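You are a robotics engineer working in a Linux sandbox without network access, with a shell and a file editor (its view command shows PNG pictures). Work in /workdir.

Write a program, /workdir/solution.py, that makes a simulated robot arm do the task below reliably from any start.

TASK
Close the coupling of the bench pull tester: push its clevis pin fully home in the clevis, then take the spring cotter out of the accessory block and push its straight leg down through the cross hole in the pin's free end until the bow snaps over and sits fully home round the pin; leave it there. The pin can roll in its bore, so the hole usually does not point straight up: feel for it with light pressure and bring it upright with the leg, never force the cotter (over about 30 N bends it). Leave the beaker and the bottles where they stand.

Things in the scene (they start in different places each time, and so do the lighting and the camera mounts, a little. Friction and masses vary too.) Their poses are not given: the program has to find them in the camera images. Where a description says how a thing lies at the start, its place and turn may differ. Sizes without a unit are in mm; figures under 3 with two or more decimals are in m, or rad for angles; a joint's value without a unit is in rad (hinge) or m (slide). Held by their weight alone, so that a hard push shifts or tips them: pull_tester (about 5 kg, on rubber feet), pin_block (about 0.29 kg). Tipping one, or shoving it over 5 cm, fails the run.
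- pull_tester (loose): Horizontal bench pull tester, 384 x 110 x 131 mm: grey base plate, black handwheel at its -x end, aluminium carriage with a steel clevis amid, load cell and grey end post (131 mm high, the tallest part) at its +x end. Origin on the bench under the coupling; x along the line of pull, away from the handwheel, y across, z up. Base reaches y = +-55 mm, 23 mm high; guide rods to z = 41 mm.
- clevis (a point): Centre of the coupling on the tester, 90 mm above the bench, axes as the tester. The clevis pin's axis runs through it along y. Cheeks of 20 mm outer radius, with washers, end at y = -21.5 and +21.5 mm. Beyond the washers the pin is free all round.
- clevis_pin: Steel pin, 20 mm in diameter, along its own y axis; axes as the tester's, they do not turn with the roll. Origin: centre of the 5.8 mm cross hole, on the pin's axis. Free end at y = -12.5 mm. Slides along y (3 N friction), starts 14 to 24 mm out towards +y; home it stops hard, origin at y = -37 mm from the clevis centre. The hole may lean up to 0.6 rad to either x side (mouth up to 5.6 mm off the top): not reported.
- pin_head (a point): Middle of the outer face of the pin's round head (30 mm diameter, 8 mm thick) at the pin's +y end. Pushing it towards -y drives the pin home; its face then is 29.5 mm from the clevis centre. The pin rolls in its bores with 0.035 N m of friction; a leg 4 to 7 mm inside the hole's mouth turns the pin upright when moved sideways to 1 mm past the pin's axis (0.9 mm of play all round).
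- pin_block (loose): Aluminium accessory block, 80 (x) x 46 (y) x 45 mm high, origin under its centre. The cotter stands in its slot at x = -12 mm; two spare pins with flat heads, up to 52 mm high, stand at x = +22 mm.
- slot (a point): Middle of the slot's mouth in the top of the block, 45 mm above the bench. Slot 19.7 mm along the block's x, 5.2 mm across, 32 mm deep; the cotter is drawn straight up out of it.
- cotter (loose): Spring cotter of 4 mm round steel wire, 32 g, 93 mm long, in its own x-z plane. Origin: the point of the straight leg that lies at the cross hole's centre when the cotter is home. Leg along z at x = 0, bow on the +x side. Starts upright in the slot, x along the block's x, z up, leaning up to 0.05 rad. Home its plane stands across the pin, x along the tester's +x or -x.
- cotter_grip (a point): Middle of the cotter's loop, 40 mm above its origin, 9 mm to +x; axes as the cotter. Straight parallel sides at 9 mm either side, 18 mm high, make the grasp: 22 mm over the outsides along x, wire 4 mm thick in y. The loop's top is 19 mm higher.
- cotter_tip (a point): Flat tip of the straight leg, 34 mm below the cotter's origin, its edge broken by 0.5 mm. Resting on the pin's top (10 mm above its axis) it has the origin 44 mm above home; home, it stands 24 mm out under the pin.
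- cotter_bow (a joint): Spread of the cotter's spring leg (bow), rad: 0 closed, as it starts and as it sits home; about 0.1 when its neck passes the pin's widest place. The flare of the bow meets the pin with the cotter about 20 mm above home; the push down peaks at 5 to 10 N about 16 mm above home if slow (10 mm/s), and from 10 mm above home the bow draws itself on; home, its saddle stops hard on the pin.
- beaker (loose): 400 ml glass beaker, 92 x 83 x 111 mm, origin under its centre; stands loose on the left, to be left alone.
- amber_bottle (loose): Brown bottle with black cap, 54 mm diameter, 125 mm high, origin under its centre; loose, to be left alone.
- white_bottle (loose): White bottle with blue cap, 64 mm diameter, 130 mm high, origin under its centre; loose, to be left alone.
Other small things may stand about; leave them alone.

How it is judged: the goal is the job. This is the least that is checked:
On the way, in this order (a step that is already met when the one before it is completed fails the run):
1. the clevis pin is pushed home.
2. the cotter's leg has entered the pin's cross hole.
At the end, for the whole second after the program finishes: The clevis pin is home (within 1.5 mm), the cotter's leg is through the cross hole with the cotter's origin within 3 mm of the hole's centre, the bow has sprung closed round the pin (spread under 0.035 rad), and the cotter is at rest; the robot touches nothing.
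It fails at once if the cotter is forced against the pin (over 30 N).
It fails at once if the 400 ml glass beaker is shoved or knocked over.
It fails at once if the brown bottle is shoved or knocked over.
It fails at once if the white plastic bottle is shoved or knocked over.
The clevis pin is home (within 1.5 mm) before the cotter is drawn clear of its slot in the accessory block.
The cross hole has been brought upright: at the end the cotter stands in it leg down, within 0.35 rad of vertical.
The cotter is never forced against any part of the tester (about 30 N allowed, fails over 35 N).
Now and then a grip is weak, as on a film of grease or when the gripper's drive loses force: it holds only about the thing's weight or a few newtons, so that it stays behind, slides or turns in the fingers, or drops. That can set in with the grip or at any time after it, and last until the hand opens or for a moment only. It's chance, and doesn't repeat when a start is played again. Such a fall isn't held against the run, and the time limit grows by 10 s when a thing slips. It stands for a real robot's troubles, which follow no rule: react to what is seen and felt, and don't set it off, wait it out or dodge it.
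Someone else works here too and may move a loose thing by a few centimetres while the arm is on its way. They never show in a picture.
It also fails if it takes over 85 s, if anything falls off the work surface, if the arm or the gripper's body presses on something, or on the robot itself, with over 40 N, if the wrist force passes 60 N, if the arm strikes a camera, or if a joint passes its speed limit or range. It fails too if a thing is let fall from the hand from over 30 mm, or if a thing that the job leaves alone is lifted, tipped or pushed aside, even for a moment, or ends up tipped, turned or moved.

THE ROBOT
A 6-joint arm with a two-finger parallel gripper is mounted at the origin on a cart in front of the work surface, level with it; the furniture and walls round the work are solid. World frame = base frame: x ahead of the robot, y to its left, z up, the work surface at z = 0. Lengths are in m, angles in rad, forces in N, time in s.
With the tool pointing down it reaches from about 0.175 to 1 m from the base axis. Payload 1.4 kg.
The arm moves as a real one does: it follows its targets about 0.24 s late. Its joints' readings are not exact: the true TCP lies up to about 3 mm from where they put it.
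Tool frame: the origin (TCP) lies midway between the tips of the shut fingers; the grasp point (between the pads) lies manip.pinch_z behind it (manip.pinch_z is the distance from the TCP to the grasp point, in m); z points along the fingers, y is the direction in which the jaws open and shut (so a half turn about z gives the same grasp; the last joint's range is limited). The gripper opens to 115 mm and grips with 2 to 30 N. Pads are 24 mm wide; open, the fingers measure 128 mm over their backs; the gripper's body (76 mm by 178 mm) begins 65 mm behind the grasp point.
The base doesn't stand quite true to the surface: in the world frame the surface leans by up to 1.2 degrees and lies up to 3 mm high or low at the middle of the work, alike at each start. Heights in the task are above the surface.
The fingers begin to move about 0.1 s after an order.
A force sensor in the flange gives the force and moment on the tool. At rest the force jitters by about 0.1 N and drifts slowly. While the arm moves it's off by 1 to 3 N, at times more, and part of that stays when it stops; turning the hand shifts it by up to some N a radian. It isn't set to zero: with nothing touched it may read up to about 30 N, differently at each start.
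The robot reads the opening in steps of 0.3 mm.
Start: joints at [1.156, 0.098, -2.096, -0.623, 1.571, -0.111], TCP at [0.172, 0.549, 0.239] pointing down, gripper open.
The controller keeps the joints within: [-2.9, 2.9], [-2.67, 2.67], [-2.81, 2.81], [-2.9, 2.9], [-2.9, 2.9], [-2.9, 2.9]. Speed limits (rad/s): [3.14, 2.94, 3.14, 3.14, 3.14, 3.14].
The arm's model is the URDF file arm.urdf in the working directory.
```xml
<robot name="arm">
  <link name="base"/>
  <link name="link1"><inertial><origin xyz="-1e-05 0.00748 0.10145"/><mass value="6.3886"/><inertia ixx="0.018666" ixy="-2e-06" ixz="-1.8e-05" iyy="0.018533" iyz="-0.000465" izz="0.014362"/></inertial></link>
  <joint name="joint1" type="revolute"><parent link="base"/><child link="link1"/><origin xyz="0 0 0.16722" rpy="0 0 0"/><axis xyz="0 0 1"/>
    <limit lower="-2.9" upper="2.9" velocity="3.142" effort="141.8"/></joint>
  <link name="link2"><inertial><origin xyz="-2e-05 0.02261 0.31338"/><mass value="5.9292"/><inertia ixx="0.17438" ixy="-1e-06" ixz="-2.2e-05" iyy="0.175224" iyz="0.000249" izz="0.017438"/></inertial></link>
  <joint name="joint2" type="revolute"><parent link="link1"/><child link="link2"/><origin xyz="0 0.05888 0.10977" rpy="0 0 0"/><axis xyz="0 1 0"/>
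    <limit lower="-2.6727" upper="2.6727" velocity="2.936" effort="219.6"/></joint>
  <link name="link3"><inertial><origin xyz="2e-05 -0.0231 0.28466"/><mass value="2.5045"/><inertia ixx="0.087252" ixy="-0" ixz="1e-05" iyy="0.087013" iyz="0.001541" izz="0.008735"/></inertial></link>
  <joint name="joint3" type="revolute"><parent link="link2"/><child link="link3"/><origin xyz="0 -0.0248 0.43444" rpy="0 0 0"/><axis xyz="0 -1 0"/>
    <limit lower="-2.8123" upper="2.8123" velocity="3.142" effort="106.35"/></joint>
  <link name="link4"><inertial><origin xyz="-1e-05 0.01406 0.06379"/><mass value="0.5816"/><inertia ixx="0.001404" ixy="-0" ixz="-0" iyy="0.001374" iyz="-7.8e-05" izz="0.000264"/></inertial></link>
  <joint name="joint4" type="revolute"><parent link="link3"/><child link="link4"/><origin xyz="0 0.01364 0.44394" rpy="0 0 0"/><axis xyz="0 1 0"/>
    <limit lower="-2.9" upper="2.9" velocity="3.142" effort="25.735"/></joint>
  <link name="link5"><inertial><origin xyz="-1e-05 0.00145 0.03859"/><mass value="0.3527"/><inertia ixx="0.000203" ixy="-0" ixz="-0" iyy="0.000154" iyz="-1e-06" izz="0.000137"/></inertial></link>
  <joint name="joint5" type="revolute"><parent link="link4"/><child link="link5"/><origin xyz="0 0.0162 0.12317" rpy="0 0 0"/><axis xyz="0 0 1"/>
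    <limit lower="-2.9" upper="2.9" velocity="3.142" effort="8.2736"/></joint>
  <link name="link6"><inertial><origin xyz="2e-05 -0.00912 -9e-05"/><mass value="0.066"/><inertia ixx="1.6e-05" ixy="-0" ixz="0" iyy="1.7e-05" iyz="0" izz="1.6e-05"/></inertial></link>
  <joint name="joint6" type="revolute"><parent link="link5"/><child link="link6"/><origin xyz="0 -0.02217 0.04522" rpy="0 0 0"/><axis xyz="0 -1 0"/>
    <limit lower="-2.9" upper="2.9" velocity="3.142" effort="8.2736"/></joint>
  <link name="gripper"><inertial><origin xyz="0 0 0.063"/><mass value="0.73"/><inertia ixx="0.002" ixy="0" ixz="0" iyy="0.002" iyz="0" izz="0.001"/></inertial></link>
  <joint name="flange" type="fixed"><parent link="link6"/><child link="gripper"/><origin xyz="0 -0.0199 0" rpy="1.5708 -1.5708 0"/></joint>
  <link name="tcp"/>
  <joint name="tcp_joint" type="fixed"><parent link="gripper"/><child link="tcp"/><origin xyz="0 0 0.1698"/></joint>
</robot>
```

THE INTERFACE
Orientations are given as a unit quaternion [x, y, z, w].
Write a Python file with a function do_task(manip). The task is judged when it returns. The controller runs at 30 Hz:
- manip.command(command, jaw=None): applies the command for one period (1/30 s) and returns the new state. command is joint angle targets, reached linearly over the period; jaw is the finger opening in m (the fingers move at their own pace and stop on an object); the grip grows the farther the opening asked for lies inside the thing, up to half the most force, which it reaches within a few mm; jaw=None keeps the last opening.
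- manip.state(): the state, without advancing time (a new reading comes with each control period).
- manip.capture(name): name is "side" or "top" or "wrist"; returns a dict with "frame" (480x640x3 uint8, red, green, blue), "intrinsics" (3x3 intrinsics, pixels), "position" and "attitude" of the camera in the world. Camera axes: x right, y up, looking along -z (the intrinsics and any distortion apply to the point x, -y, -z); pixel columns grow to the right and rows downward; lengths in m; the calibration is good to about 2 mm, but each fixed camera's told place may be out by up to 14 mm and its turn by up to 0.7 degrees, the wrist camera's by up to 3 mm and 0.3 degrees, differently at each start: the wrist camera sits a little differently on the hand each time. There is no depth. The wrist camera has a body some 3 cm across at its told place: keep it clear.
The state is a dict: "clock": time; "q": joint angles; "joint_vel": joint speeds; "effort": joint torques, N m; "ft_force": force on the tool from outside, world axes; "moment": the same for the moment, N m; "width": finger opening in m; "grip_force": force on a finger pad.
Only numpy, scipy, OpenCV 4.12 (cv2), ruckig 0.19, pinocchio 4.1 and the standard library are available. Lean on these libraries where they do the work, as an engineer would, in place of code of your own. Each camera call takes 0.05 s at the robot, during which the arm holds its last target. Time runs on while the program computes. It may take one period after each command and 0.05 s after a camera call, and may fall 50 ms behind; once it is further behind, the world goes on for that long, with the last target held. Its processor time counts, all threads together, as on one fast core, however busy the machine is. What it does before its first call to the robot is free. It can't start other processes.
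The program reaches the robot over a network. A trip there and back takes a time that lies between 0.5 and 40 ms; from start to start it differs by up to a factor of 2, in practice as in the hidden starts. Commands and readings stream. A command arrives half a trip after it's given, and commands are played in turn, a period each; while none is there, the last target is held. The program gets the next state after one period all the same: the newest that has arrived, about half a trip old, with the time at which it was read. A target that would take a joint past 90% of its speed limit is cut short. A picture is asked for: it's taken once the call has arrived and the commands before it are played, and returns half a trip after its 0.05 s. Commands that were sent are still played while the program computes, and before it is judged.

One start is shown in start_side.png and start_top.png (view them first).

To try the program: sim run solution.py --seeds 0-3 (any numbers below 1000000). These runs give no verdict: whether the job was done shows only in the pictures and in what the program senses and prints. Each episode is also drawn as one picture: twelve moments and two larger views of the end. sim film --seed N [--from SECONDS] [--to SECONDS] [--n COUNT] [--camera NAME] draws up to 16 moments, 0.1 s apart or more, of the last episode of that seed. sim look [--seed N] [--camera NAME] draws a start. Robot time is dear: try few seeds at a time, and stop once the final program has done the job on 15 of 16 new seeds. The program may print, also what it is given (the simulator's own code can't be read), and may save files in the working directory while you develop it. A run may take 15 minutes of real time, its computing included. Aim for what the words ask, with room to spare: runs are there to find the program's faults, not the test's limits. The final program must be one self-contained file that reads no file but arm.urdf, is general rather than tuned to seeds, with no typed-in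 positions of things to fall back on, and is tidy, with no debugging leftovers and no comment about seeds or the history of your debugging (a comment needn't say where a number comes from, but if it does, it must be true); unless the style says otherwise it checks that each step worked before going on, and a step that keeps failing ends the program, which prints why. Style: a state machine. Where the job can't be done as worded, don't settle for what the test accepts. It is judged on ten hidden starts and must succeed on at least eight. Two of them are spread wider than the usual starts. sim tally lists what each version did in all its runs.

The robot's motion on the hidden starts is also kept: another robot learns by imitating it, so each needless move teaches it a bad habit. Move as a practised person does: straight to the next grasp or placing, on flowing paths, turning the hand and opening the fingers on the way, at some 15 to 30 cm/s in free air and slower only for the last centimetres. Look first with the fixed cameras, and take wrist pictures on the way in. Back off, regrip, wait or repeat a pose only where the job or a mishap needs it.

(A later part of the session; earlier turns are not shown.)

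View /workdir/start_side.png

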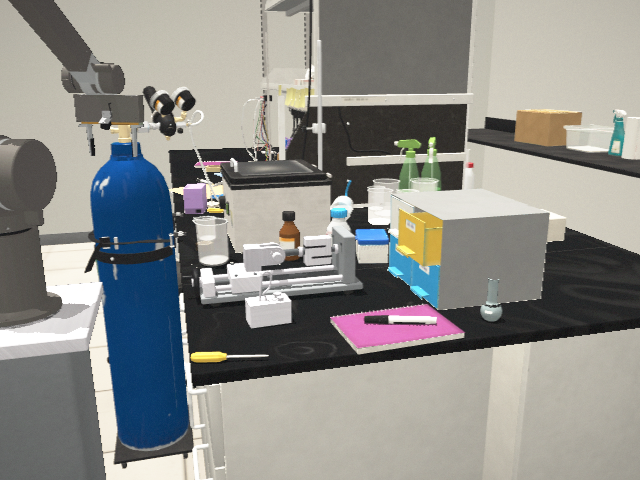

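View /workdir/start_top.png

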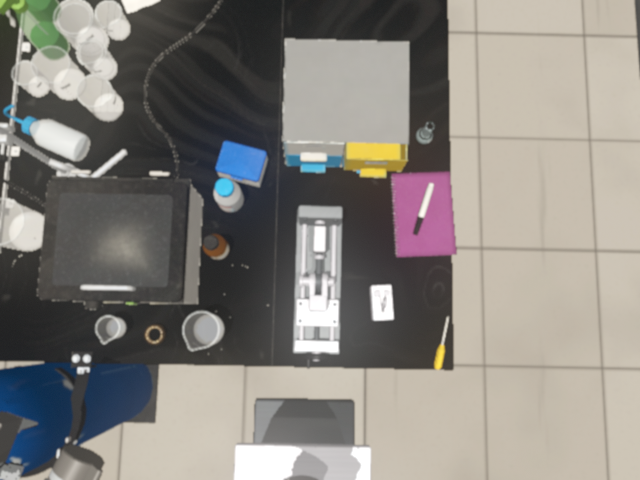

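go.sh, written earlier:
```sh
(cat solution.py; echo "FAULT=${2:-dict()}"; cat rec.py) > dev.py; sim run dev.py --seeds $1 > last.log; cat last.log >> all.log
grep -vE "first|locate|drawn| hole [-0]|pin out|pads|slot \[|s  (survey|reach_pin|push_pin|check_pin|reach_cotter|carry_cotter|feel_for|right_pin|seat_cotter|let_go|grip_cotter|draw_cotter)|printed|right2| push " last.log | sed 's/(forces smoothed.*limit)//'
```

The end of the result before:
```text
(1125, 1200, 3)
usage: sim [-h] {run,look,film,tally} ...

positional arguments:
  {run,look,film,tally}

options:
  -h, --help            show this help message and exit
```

```bash
cd /workdir && sh go.sh 6 "dict(drop=('carry_cotter',0.6,0.45,0.026))"; cat last.log
```

```text
seed 6: ran (53.47 s)
  peaks : {'wrist_N': 17.13, 'joint_speed': 0.48}
    INJECT 11.2083
             the cotter fell
     11.9 s  find_cotter
     13.9 s  pick_from_bench
     21.8 s  lay_down
     26.6 s  pick_from_bench
     31.7 s  stand_in_slot
    The coupling is closed.
    data/run_216320_738.pkl
1 run
seed 6: ran (53.47 s)
  peaks (forces smoothed over 0.04 s; joint_speed as a share of its limit): {'wrist_N': 17.13, 'joint_speed': 0.48}
  printed:
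      0.0 s  survey
      0.3 s  reach_pin
      3.9 s  push_pin
      5.9 s  check_pin
      6.7 s  reach_cotter
      8.6 s  grip_cotter
      9.8 s  draw_cotter
     10.6 s  carry_cotter
    INJECT 11.2083
             the cotter fell
     11.9 s  find_cotter
     13.9 s  pick_from_bench
     21.8 s  lay_down
     26.6 s  pick_from_bench
     31.7 s  stand_in_slot
     40.9 s  reach_cotter
     41.8 s  grip_cotter
     43.0 s  draw_cotter
     43.9 s  carry_cotter
     46.5 s  feel_for_hole
     47.5 s  right_pin
     48.9 s  seat_cotter
     50.8 s  let_go
    The coupling is closed.
    data/run_216320_738.pkl
seed 6 drawn, picture: /workdir/pics/film_45_6.png
1 run
```

```bash
cd /workdir && sim run solution.py --seeds 104-109 > f1.log; grep -vE "s  (survey|reach_pin|push_pin|check_pin|reach_cotter|carry_cotter|feel_for|right_pin|seat_cotter|let_go|grip_cotter|draw_cotter)|printed" f1.log | sed 's/(forces smoothed.*limit)//'
```

```text
seed 104: ran (21.23 s)
  peaks : {'wrist_N': 11.05, 'joint_speed': 0.26}
             the cotter slips in the fingers
    The coupling is closed.
seed 105: ran (20.86 s)
  peaks : {'wrist_N': 13.5, 'joint_speed': 0.24}; upsets: ['pull_tester was moved 29 mm at 2.7 s']
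    The coupling is closed.
seed 106: ran (19.85 s)
  peaks : {'wrist_N': 14.09, 'joint_speed': 0.25}
    The coupling is closed.
seed 107: ran (19.17 s)
  peaks : {'wrist_N': 14.82, 'joint_speed': 0.34}
    The coupling is closed.
seed 108: ran (19.03 s)
  peaks : {'wrist_N': 13.4, 'joint_speed': 0.31}; upsets: ['pull_tester was moved 27 mm at 2.5 s']
    The coupling is closed.
seed 109: ran (19.97 s)
  peaks : {'wrist_N': 12.57, 'joint_speed': 0.52}
    The coupling is closed.
seed 104 drawn, picture: /workdir/pics/film_51_104.png
seed 105 drawn, picture: /workdir/pics/film_51_105.png
seed 106 drawn, picture: /workdir/pics/film_51_106.png
seed 107 drawn, picture: /workdir/pics/film_51_107.png
seed 108 drawn, picture: /workdir/pics/film_51_108.png
seed 109 drawn, picture: /workdir/pics/film_51_109.png
6 run
```

```bash
cd /workdir && sim run solution.py --seeds 110-115 > f2.log; grep -vE "s  (survey|reach_pin|push_pin|check_pin|reach_cotter|carry_cotter|feel_for|right_pin|seat_cotter|let_go|grip_cotter|draw_cotter)|printed" f2.log | sed 's/(forces smoothed.*limit)//'
python - <<'E'
import cv2,glob,numpy as np
ims=[];tops=[]
for s in range(100,116):
    f=sorted(glob.glob(f'pics/film_*_{s}.png'))[-1]; im=cv2.imread(f)
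    w=im[675+80:675+340,110:410].copy(); w=cv2.resize(w,None,fx=1.3,fy=1.3); cv2.putText(w,str(s),(5,20),0,0.7,(0,255,255),2); ims.append(w)
    t=cv2.resize(im[675:,600:],(390,292)); cv2.putText(t,str(s),(5,20),0,0.7,(0,255,255),2); tops.append(t)
cv2.imwrite('v.png',np.vstack([np.hstack(ims[i:i+4]) for i in range(0,16,4)]))
cv2.imwrite('v2.png',np.vstack([np.hstack(tops[i:i+4]) for i in range(0,16,4)]))
E
```

```text
seed 110: ran (20.87 s)
  peaks : {'wrist_N': 10.96, 'joint_speed': 0.24}
    The coupling is closed.
seed 111: ran (19.44 s)
  peaks : {'wrist_N': 12.19, 'joint_speed': 0.25}
    The coupling is closed.
seed 112: ran (18.67 s)
  peaks : {'wrist_N': 12.84, 'joint_speed': 0.41}
    The coupling is closed.
seed 113: ran (19.97 s)
  peaks : {'wrist_N': 12.0, 'joint_speed': 0.26}
    The coupling is closed.
seed 114: ran (19.13 s)
  peaks : {'wrist_N': 12.03, 'joint_speed': 0.25}
    The coupling is closed.
seed 115: ran (20.57 s)
  peaks : {'wrist_N': 11.35, 'joint_speed': 0.26}
    The coupling is closed.
seed 110 drawn, picture: /workdir/pics/film_57_110.png
seed 111 drawn, picture: /workdir/pics/film_57_111.png
seed 112 drawn, picture: /workdir/pics/film_57_112.png
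seed 113 drawn, picture: /workdir/pics/film_57_113.png
seed 114 drawn, picture: /workdir/pics/film_57_114.png
seed 115 drawn, picture: /workdir/pics/film_57_115.png
6 run
```

View /workdir/v.png

View /workdir/v2.png

```bash
cd /workdir && sim tally | tail -70; sed -n 1,22p f1.log; grep -niE "seed|debug|DBG" solution.py; awk 'length>120' solution.py
```

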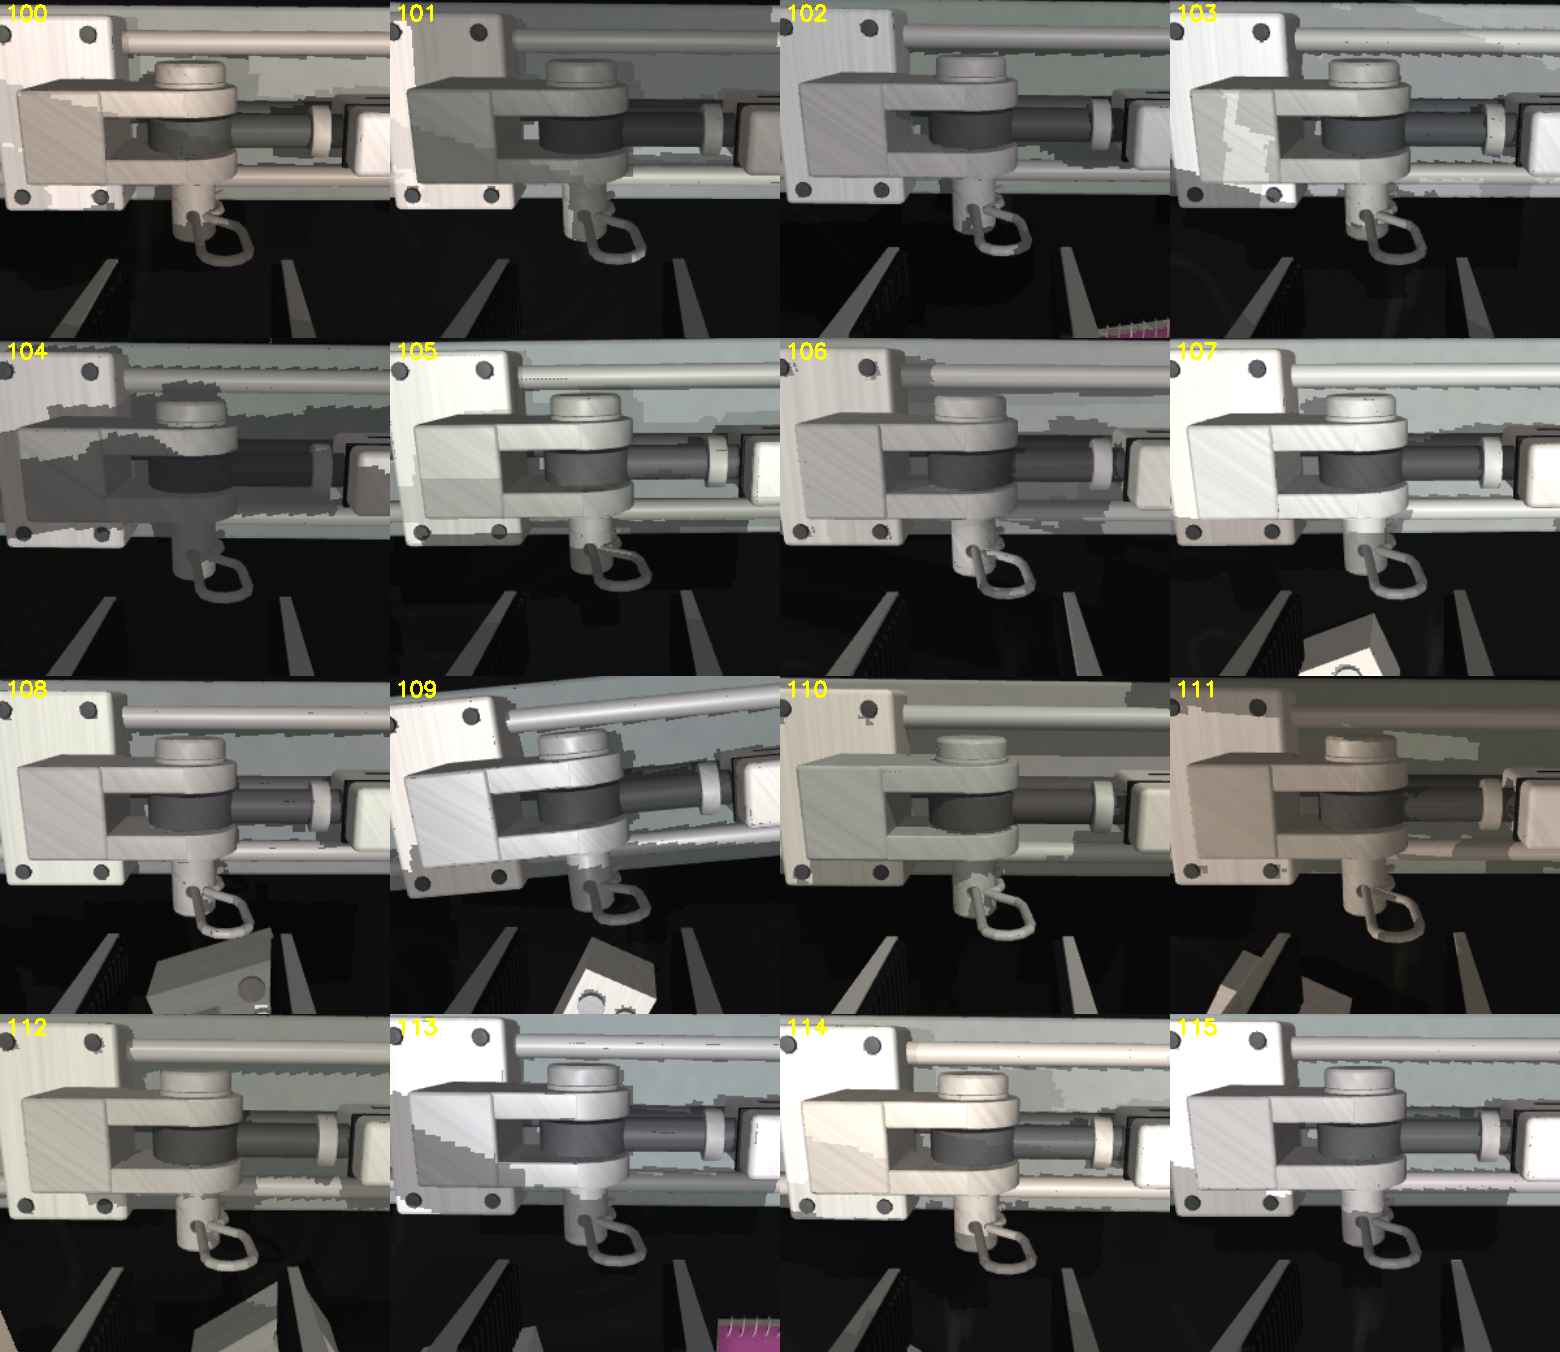

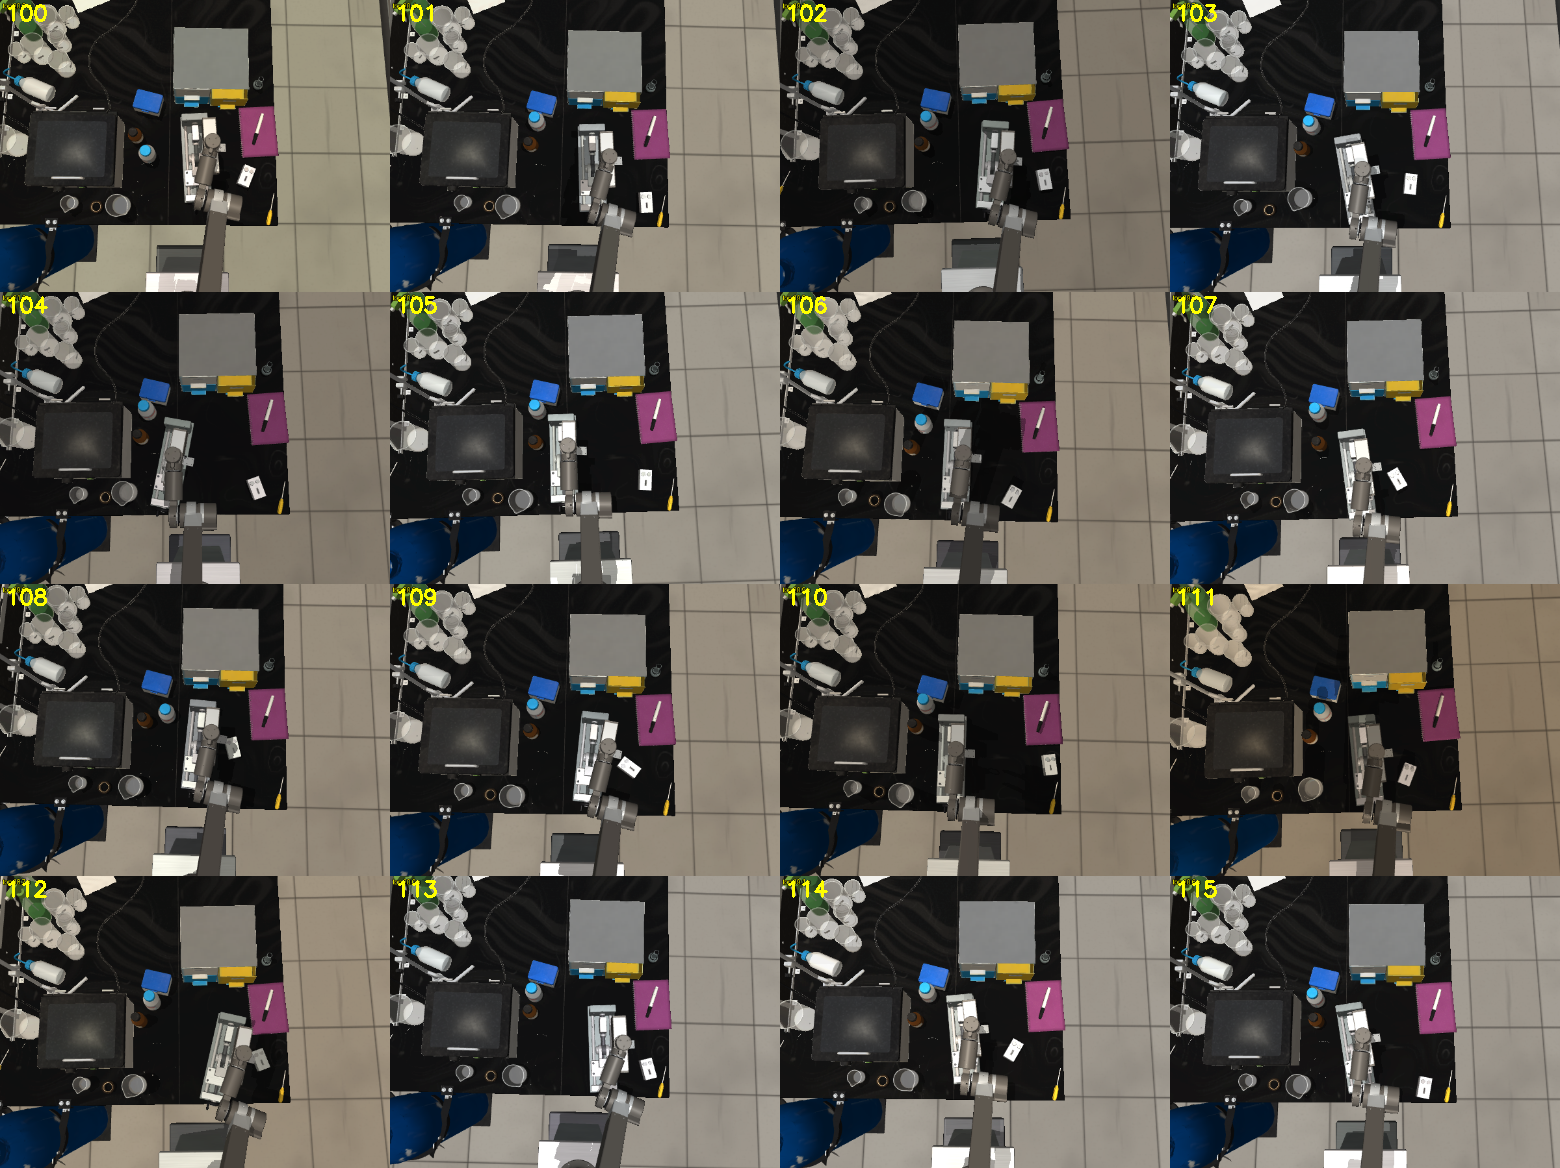

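```text
versions 1-11: 30 runs
version 12, dev.py: 1 runs, on seeds 21; peak wrist force 12 N, highest fall 0 mm, largest shift of a thing to be left alone 1 mm
version 13, dev.py: 1 runs, on seeds 16; peak wrist force 14 N, highest fall 0 mm, largest shift of a thing to be left alone 1 mm
version 14, dev.py: 1 runs, on seeds 11; peak wrist force 10 N, highest fall 0 mm, largest shift of a thing to be left alone 1 mm
version 15, dev.py: 1 runs, on seeds 22; peak wrist force 13 N, highest fall 0 mm, largest shift of a thing to be left alone 1 mm
version 16, dev.py: 1 runs, on seeds 23; peak wrist force 12 N, highest fall 2 mm, largest shift of a thing to be left alone 1 mm
version 17, dev.py: 1 runs, on seeds 16; peak wrist force 14 N, highest fall 0 mm, largest shift of a thing to be left alone 1 mm
version 18, dev.py: 1 runs, on seeds 11; peak wrist force 11 N, highest fall 0 mm, largest shift of a thing to be left alone 1 mm
version 19, dev.py: 1 runs, on seeds 24; peak wrist force 14 N, highest fall 0 mm, largest shift of a thing to be left alone 1 mm
version 20, dev.py: 1 runs, on seeds 25; peak wrist force 10 N, highest fall 25 mm, largest shift of a thing to be left alone 1 mm
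version 21, dev.py: 1 runs, on seeds 26; peak wrist force 13 N, highest fall 21 mm, largest shift of a thing to be left alone 2 mm
version 22, solution.py as it stands: 16 runs, on seeds 100-115; peak wrist force 15 N, highest fall 0 mm, largest shift of a thing to be left alone 2 mm
version 23, dev.py: 1 runs, on seeds 6; peak wrist force 17 N, highest fall 58 mm, largest shift of a thing to be left alone 2 mm
seed 104: ran (21.23 s)
  peaks (forces smoothed over 0.04 s; joint_speed as a share of its limit): {'wrist_N': 11.05, 'joint_speed': 0.26}
  printed:
      0.0 s  survey
      0.3 s  reach_pin
      3.7 s  push_pin
      5.7 s  check_pin
      6.4 s  reach_cotter
      8.3 s  grip_cotter
      9.6 s  draw_cotter
             the cotter slips in the fingers
     10.1 s  grip_cotter
     10.4 s  draw_cotter
     11.3 s  carry_cotter
     14.0 s  feel_for_hole
     14.9 s  right_pin
     16.6 s  seat_cotter
     18.6 s  let_go
    The coupling is closed.
seed 105: ran (20.86 s)
  peaks (forces smoothed over 0.04 s; joint_speed as a share of its limit): {'wrist_N': 13.5, 'joint_speed': 0.24}; upsets: ['pull_tester was moved 29 mm at 2.7 s']
  printed:
```

```bash
cd /workdir && sim tally --help; sim film --help; sim film --seed 105 --from 0 --to 20.8 --n 2 --camera top
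```

```text
usage: sim tally [-h] [program]

positional arguments:
  program

options:
  -h, --help  show this help message and exit
usage: sim film [-h] [--seed SEED] [--from START] [--to STOP] [--n N]
                [--camera CAMERA]

options:
  -h, --help       show this help message and exit
  --seed SEED
  --from START
  --to STOP
  --n N
  --camera CAMERA
picture: /workdir/pics/part_3_105.png
```

```bash
cd /workdir && for s in 100 101 102 103 104 105 106 107 108 109 110 111 112 113 114 115; do sim film --seed $s --from 0 --to 18.6 --n 2 --camera top; done > parts.txt; python - <<'E'
import cv2,numpy as np
out=[]
for l in open('parts.txt'):
    f=l.split()[-1]; im=cv2.imread(f); h,w=im.shape[:2]
    if not out: print(im.shape)
    cols=[c for c in (2,3,4) if abs(w/c/h-4/3)<0.02][0]; u=w//cols
    a,b=im[:,:u],im[:,u:2*u]
    d=np.clip(cv2.absdiff(a,b).astype(int)*5+a//4,0,255).astype(np.uint8)
    d=cv2.resize(d[int(.2*h):int(.85*h),int(.1*u):int(.8*u)],(450,312)); cv2.putText(d,f[-7:-4],(5,20),0,0.7,(0,255,255),2); out.append(d)
cv2.imwrite('v.png',np.vstack([np.hstack(out[i:i+4]) for i in range(0,16,4)]))
E
```

View /workdir/v.png

```text
(450, 1200, 3)
```

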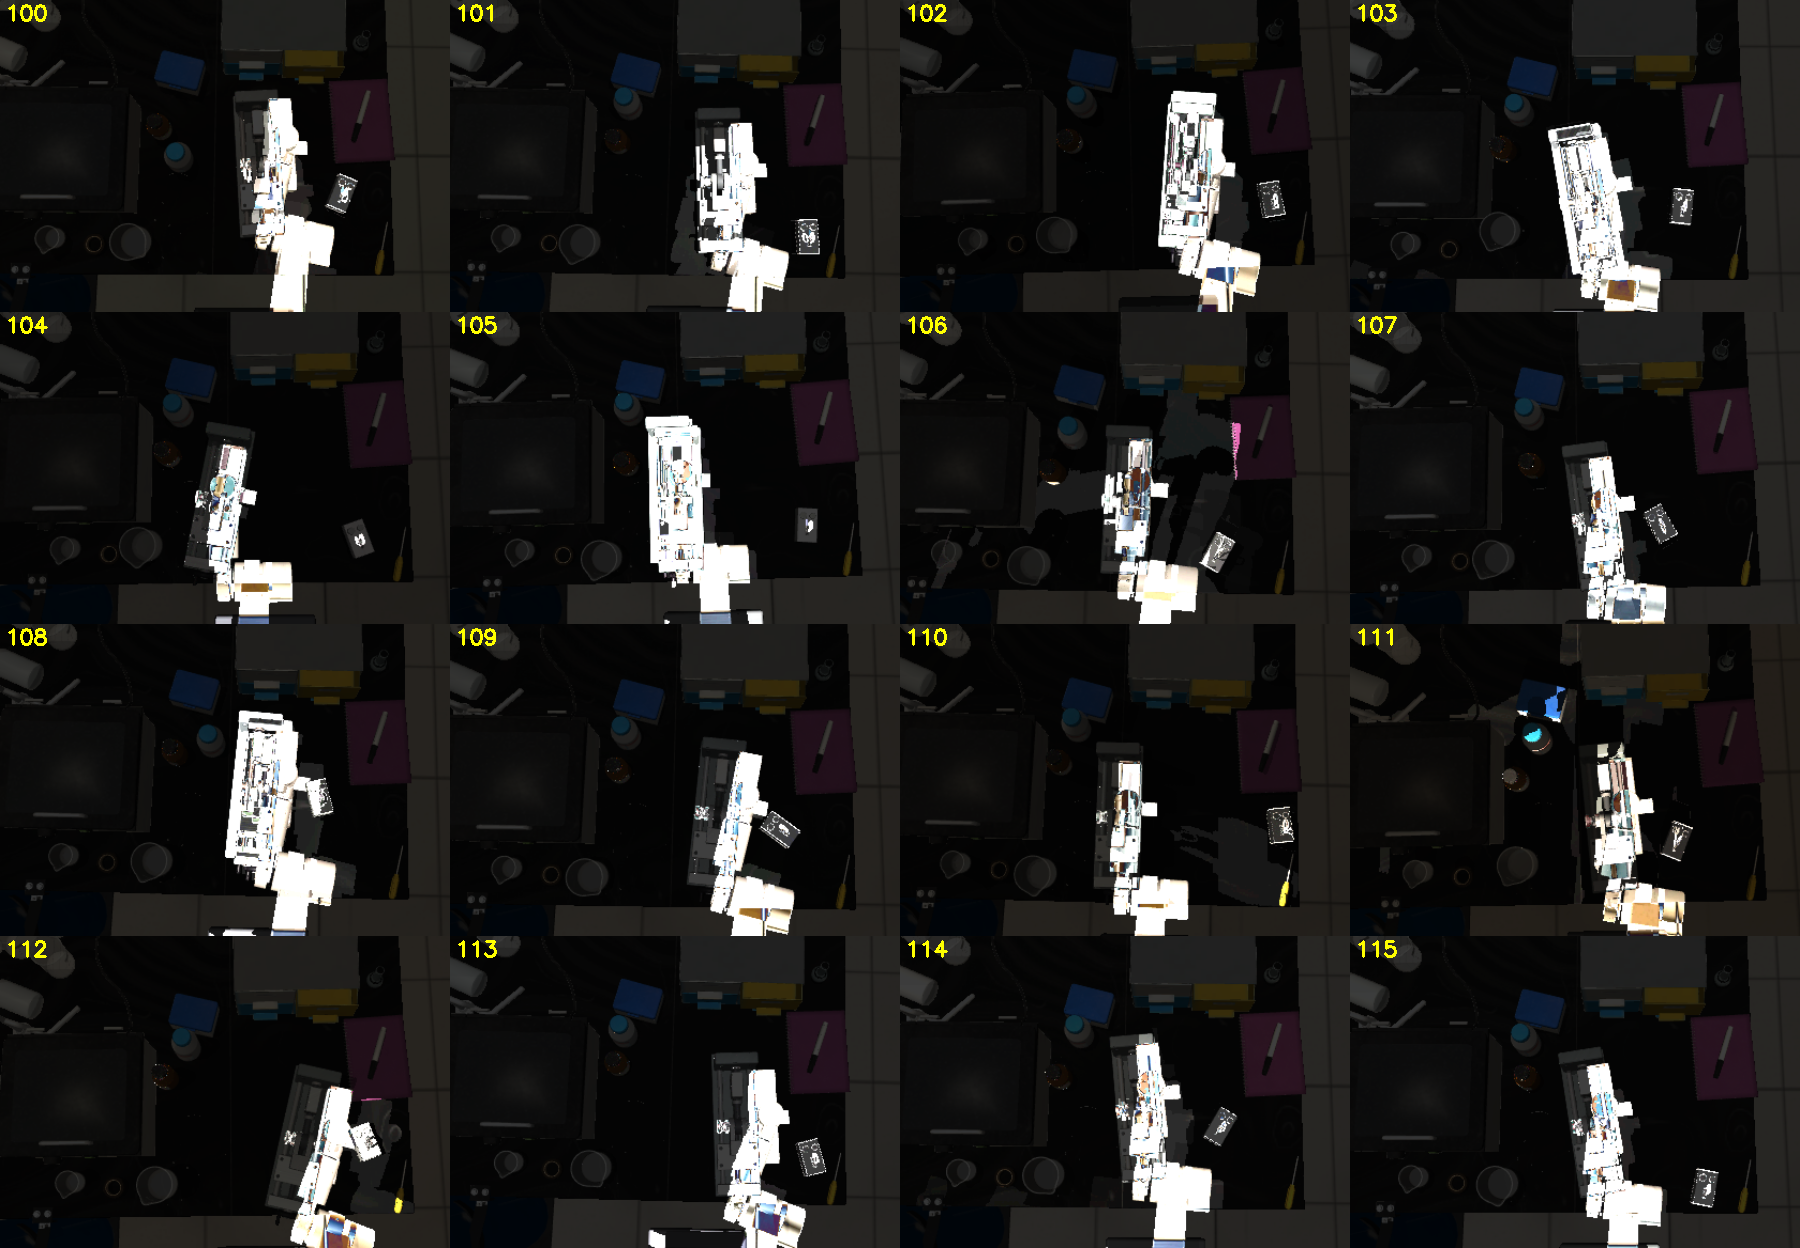

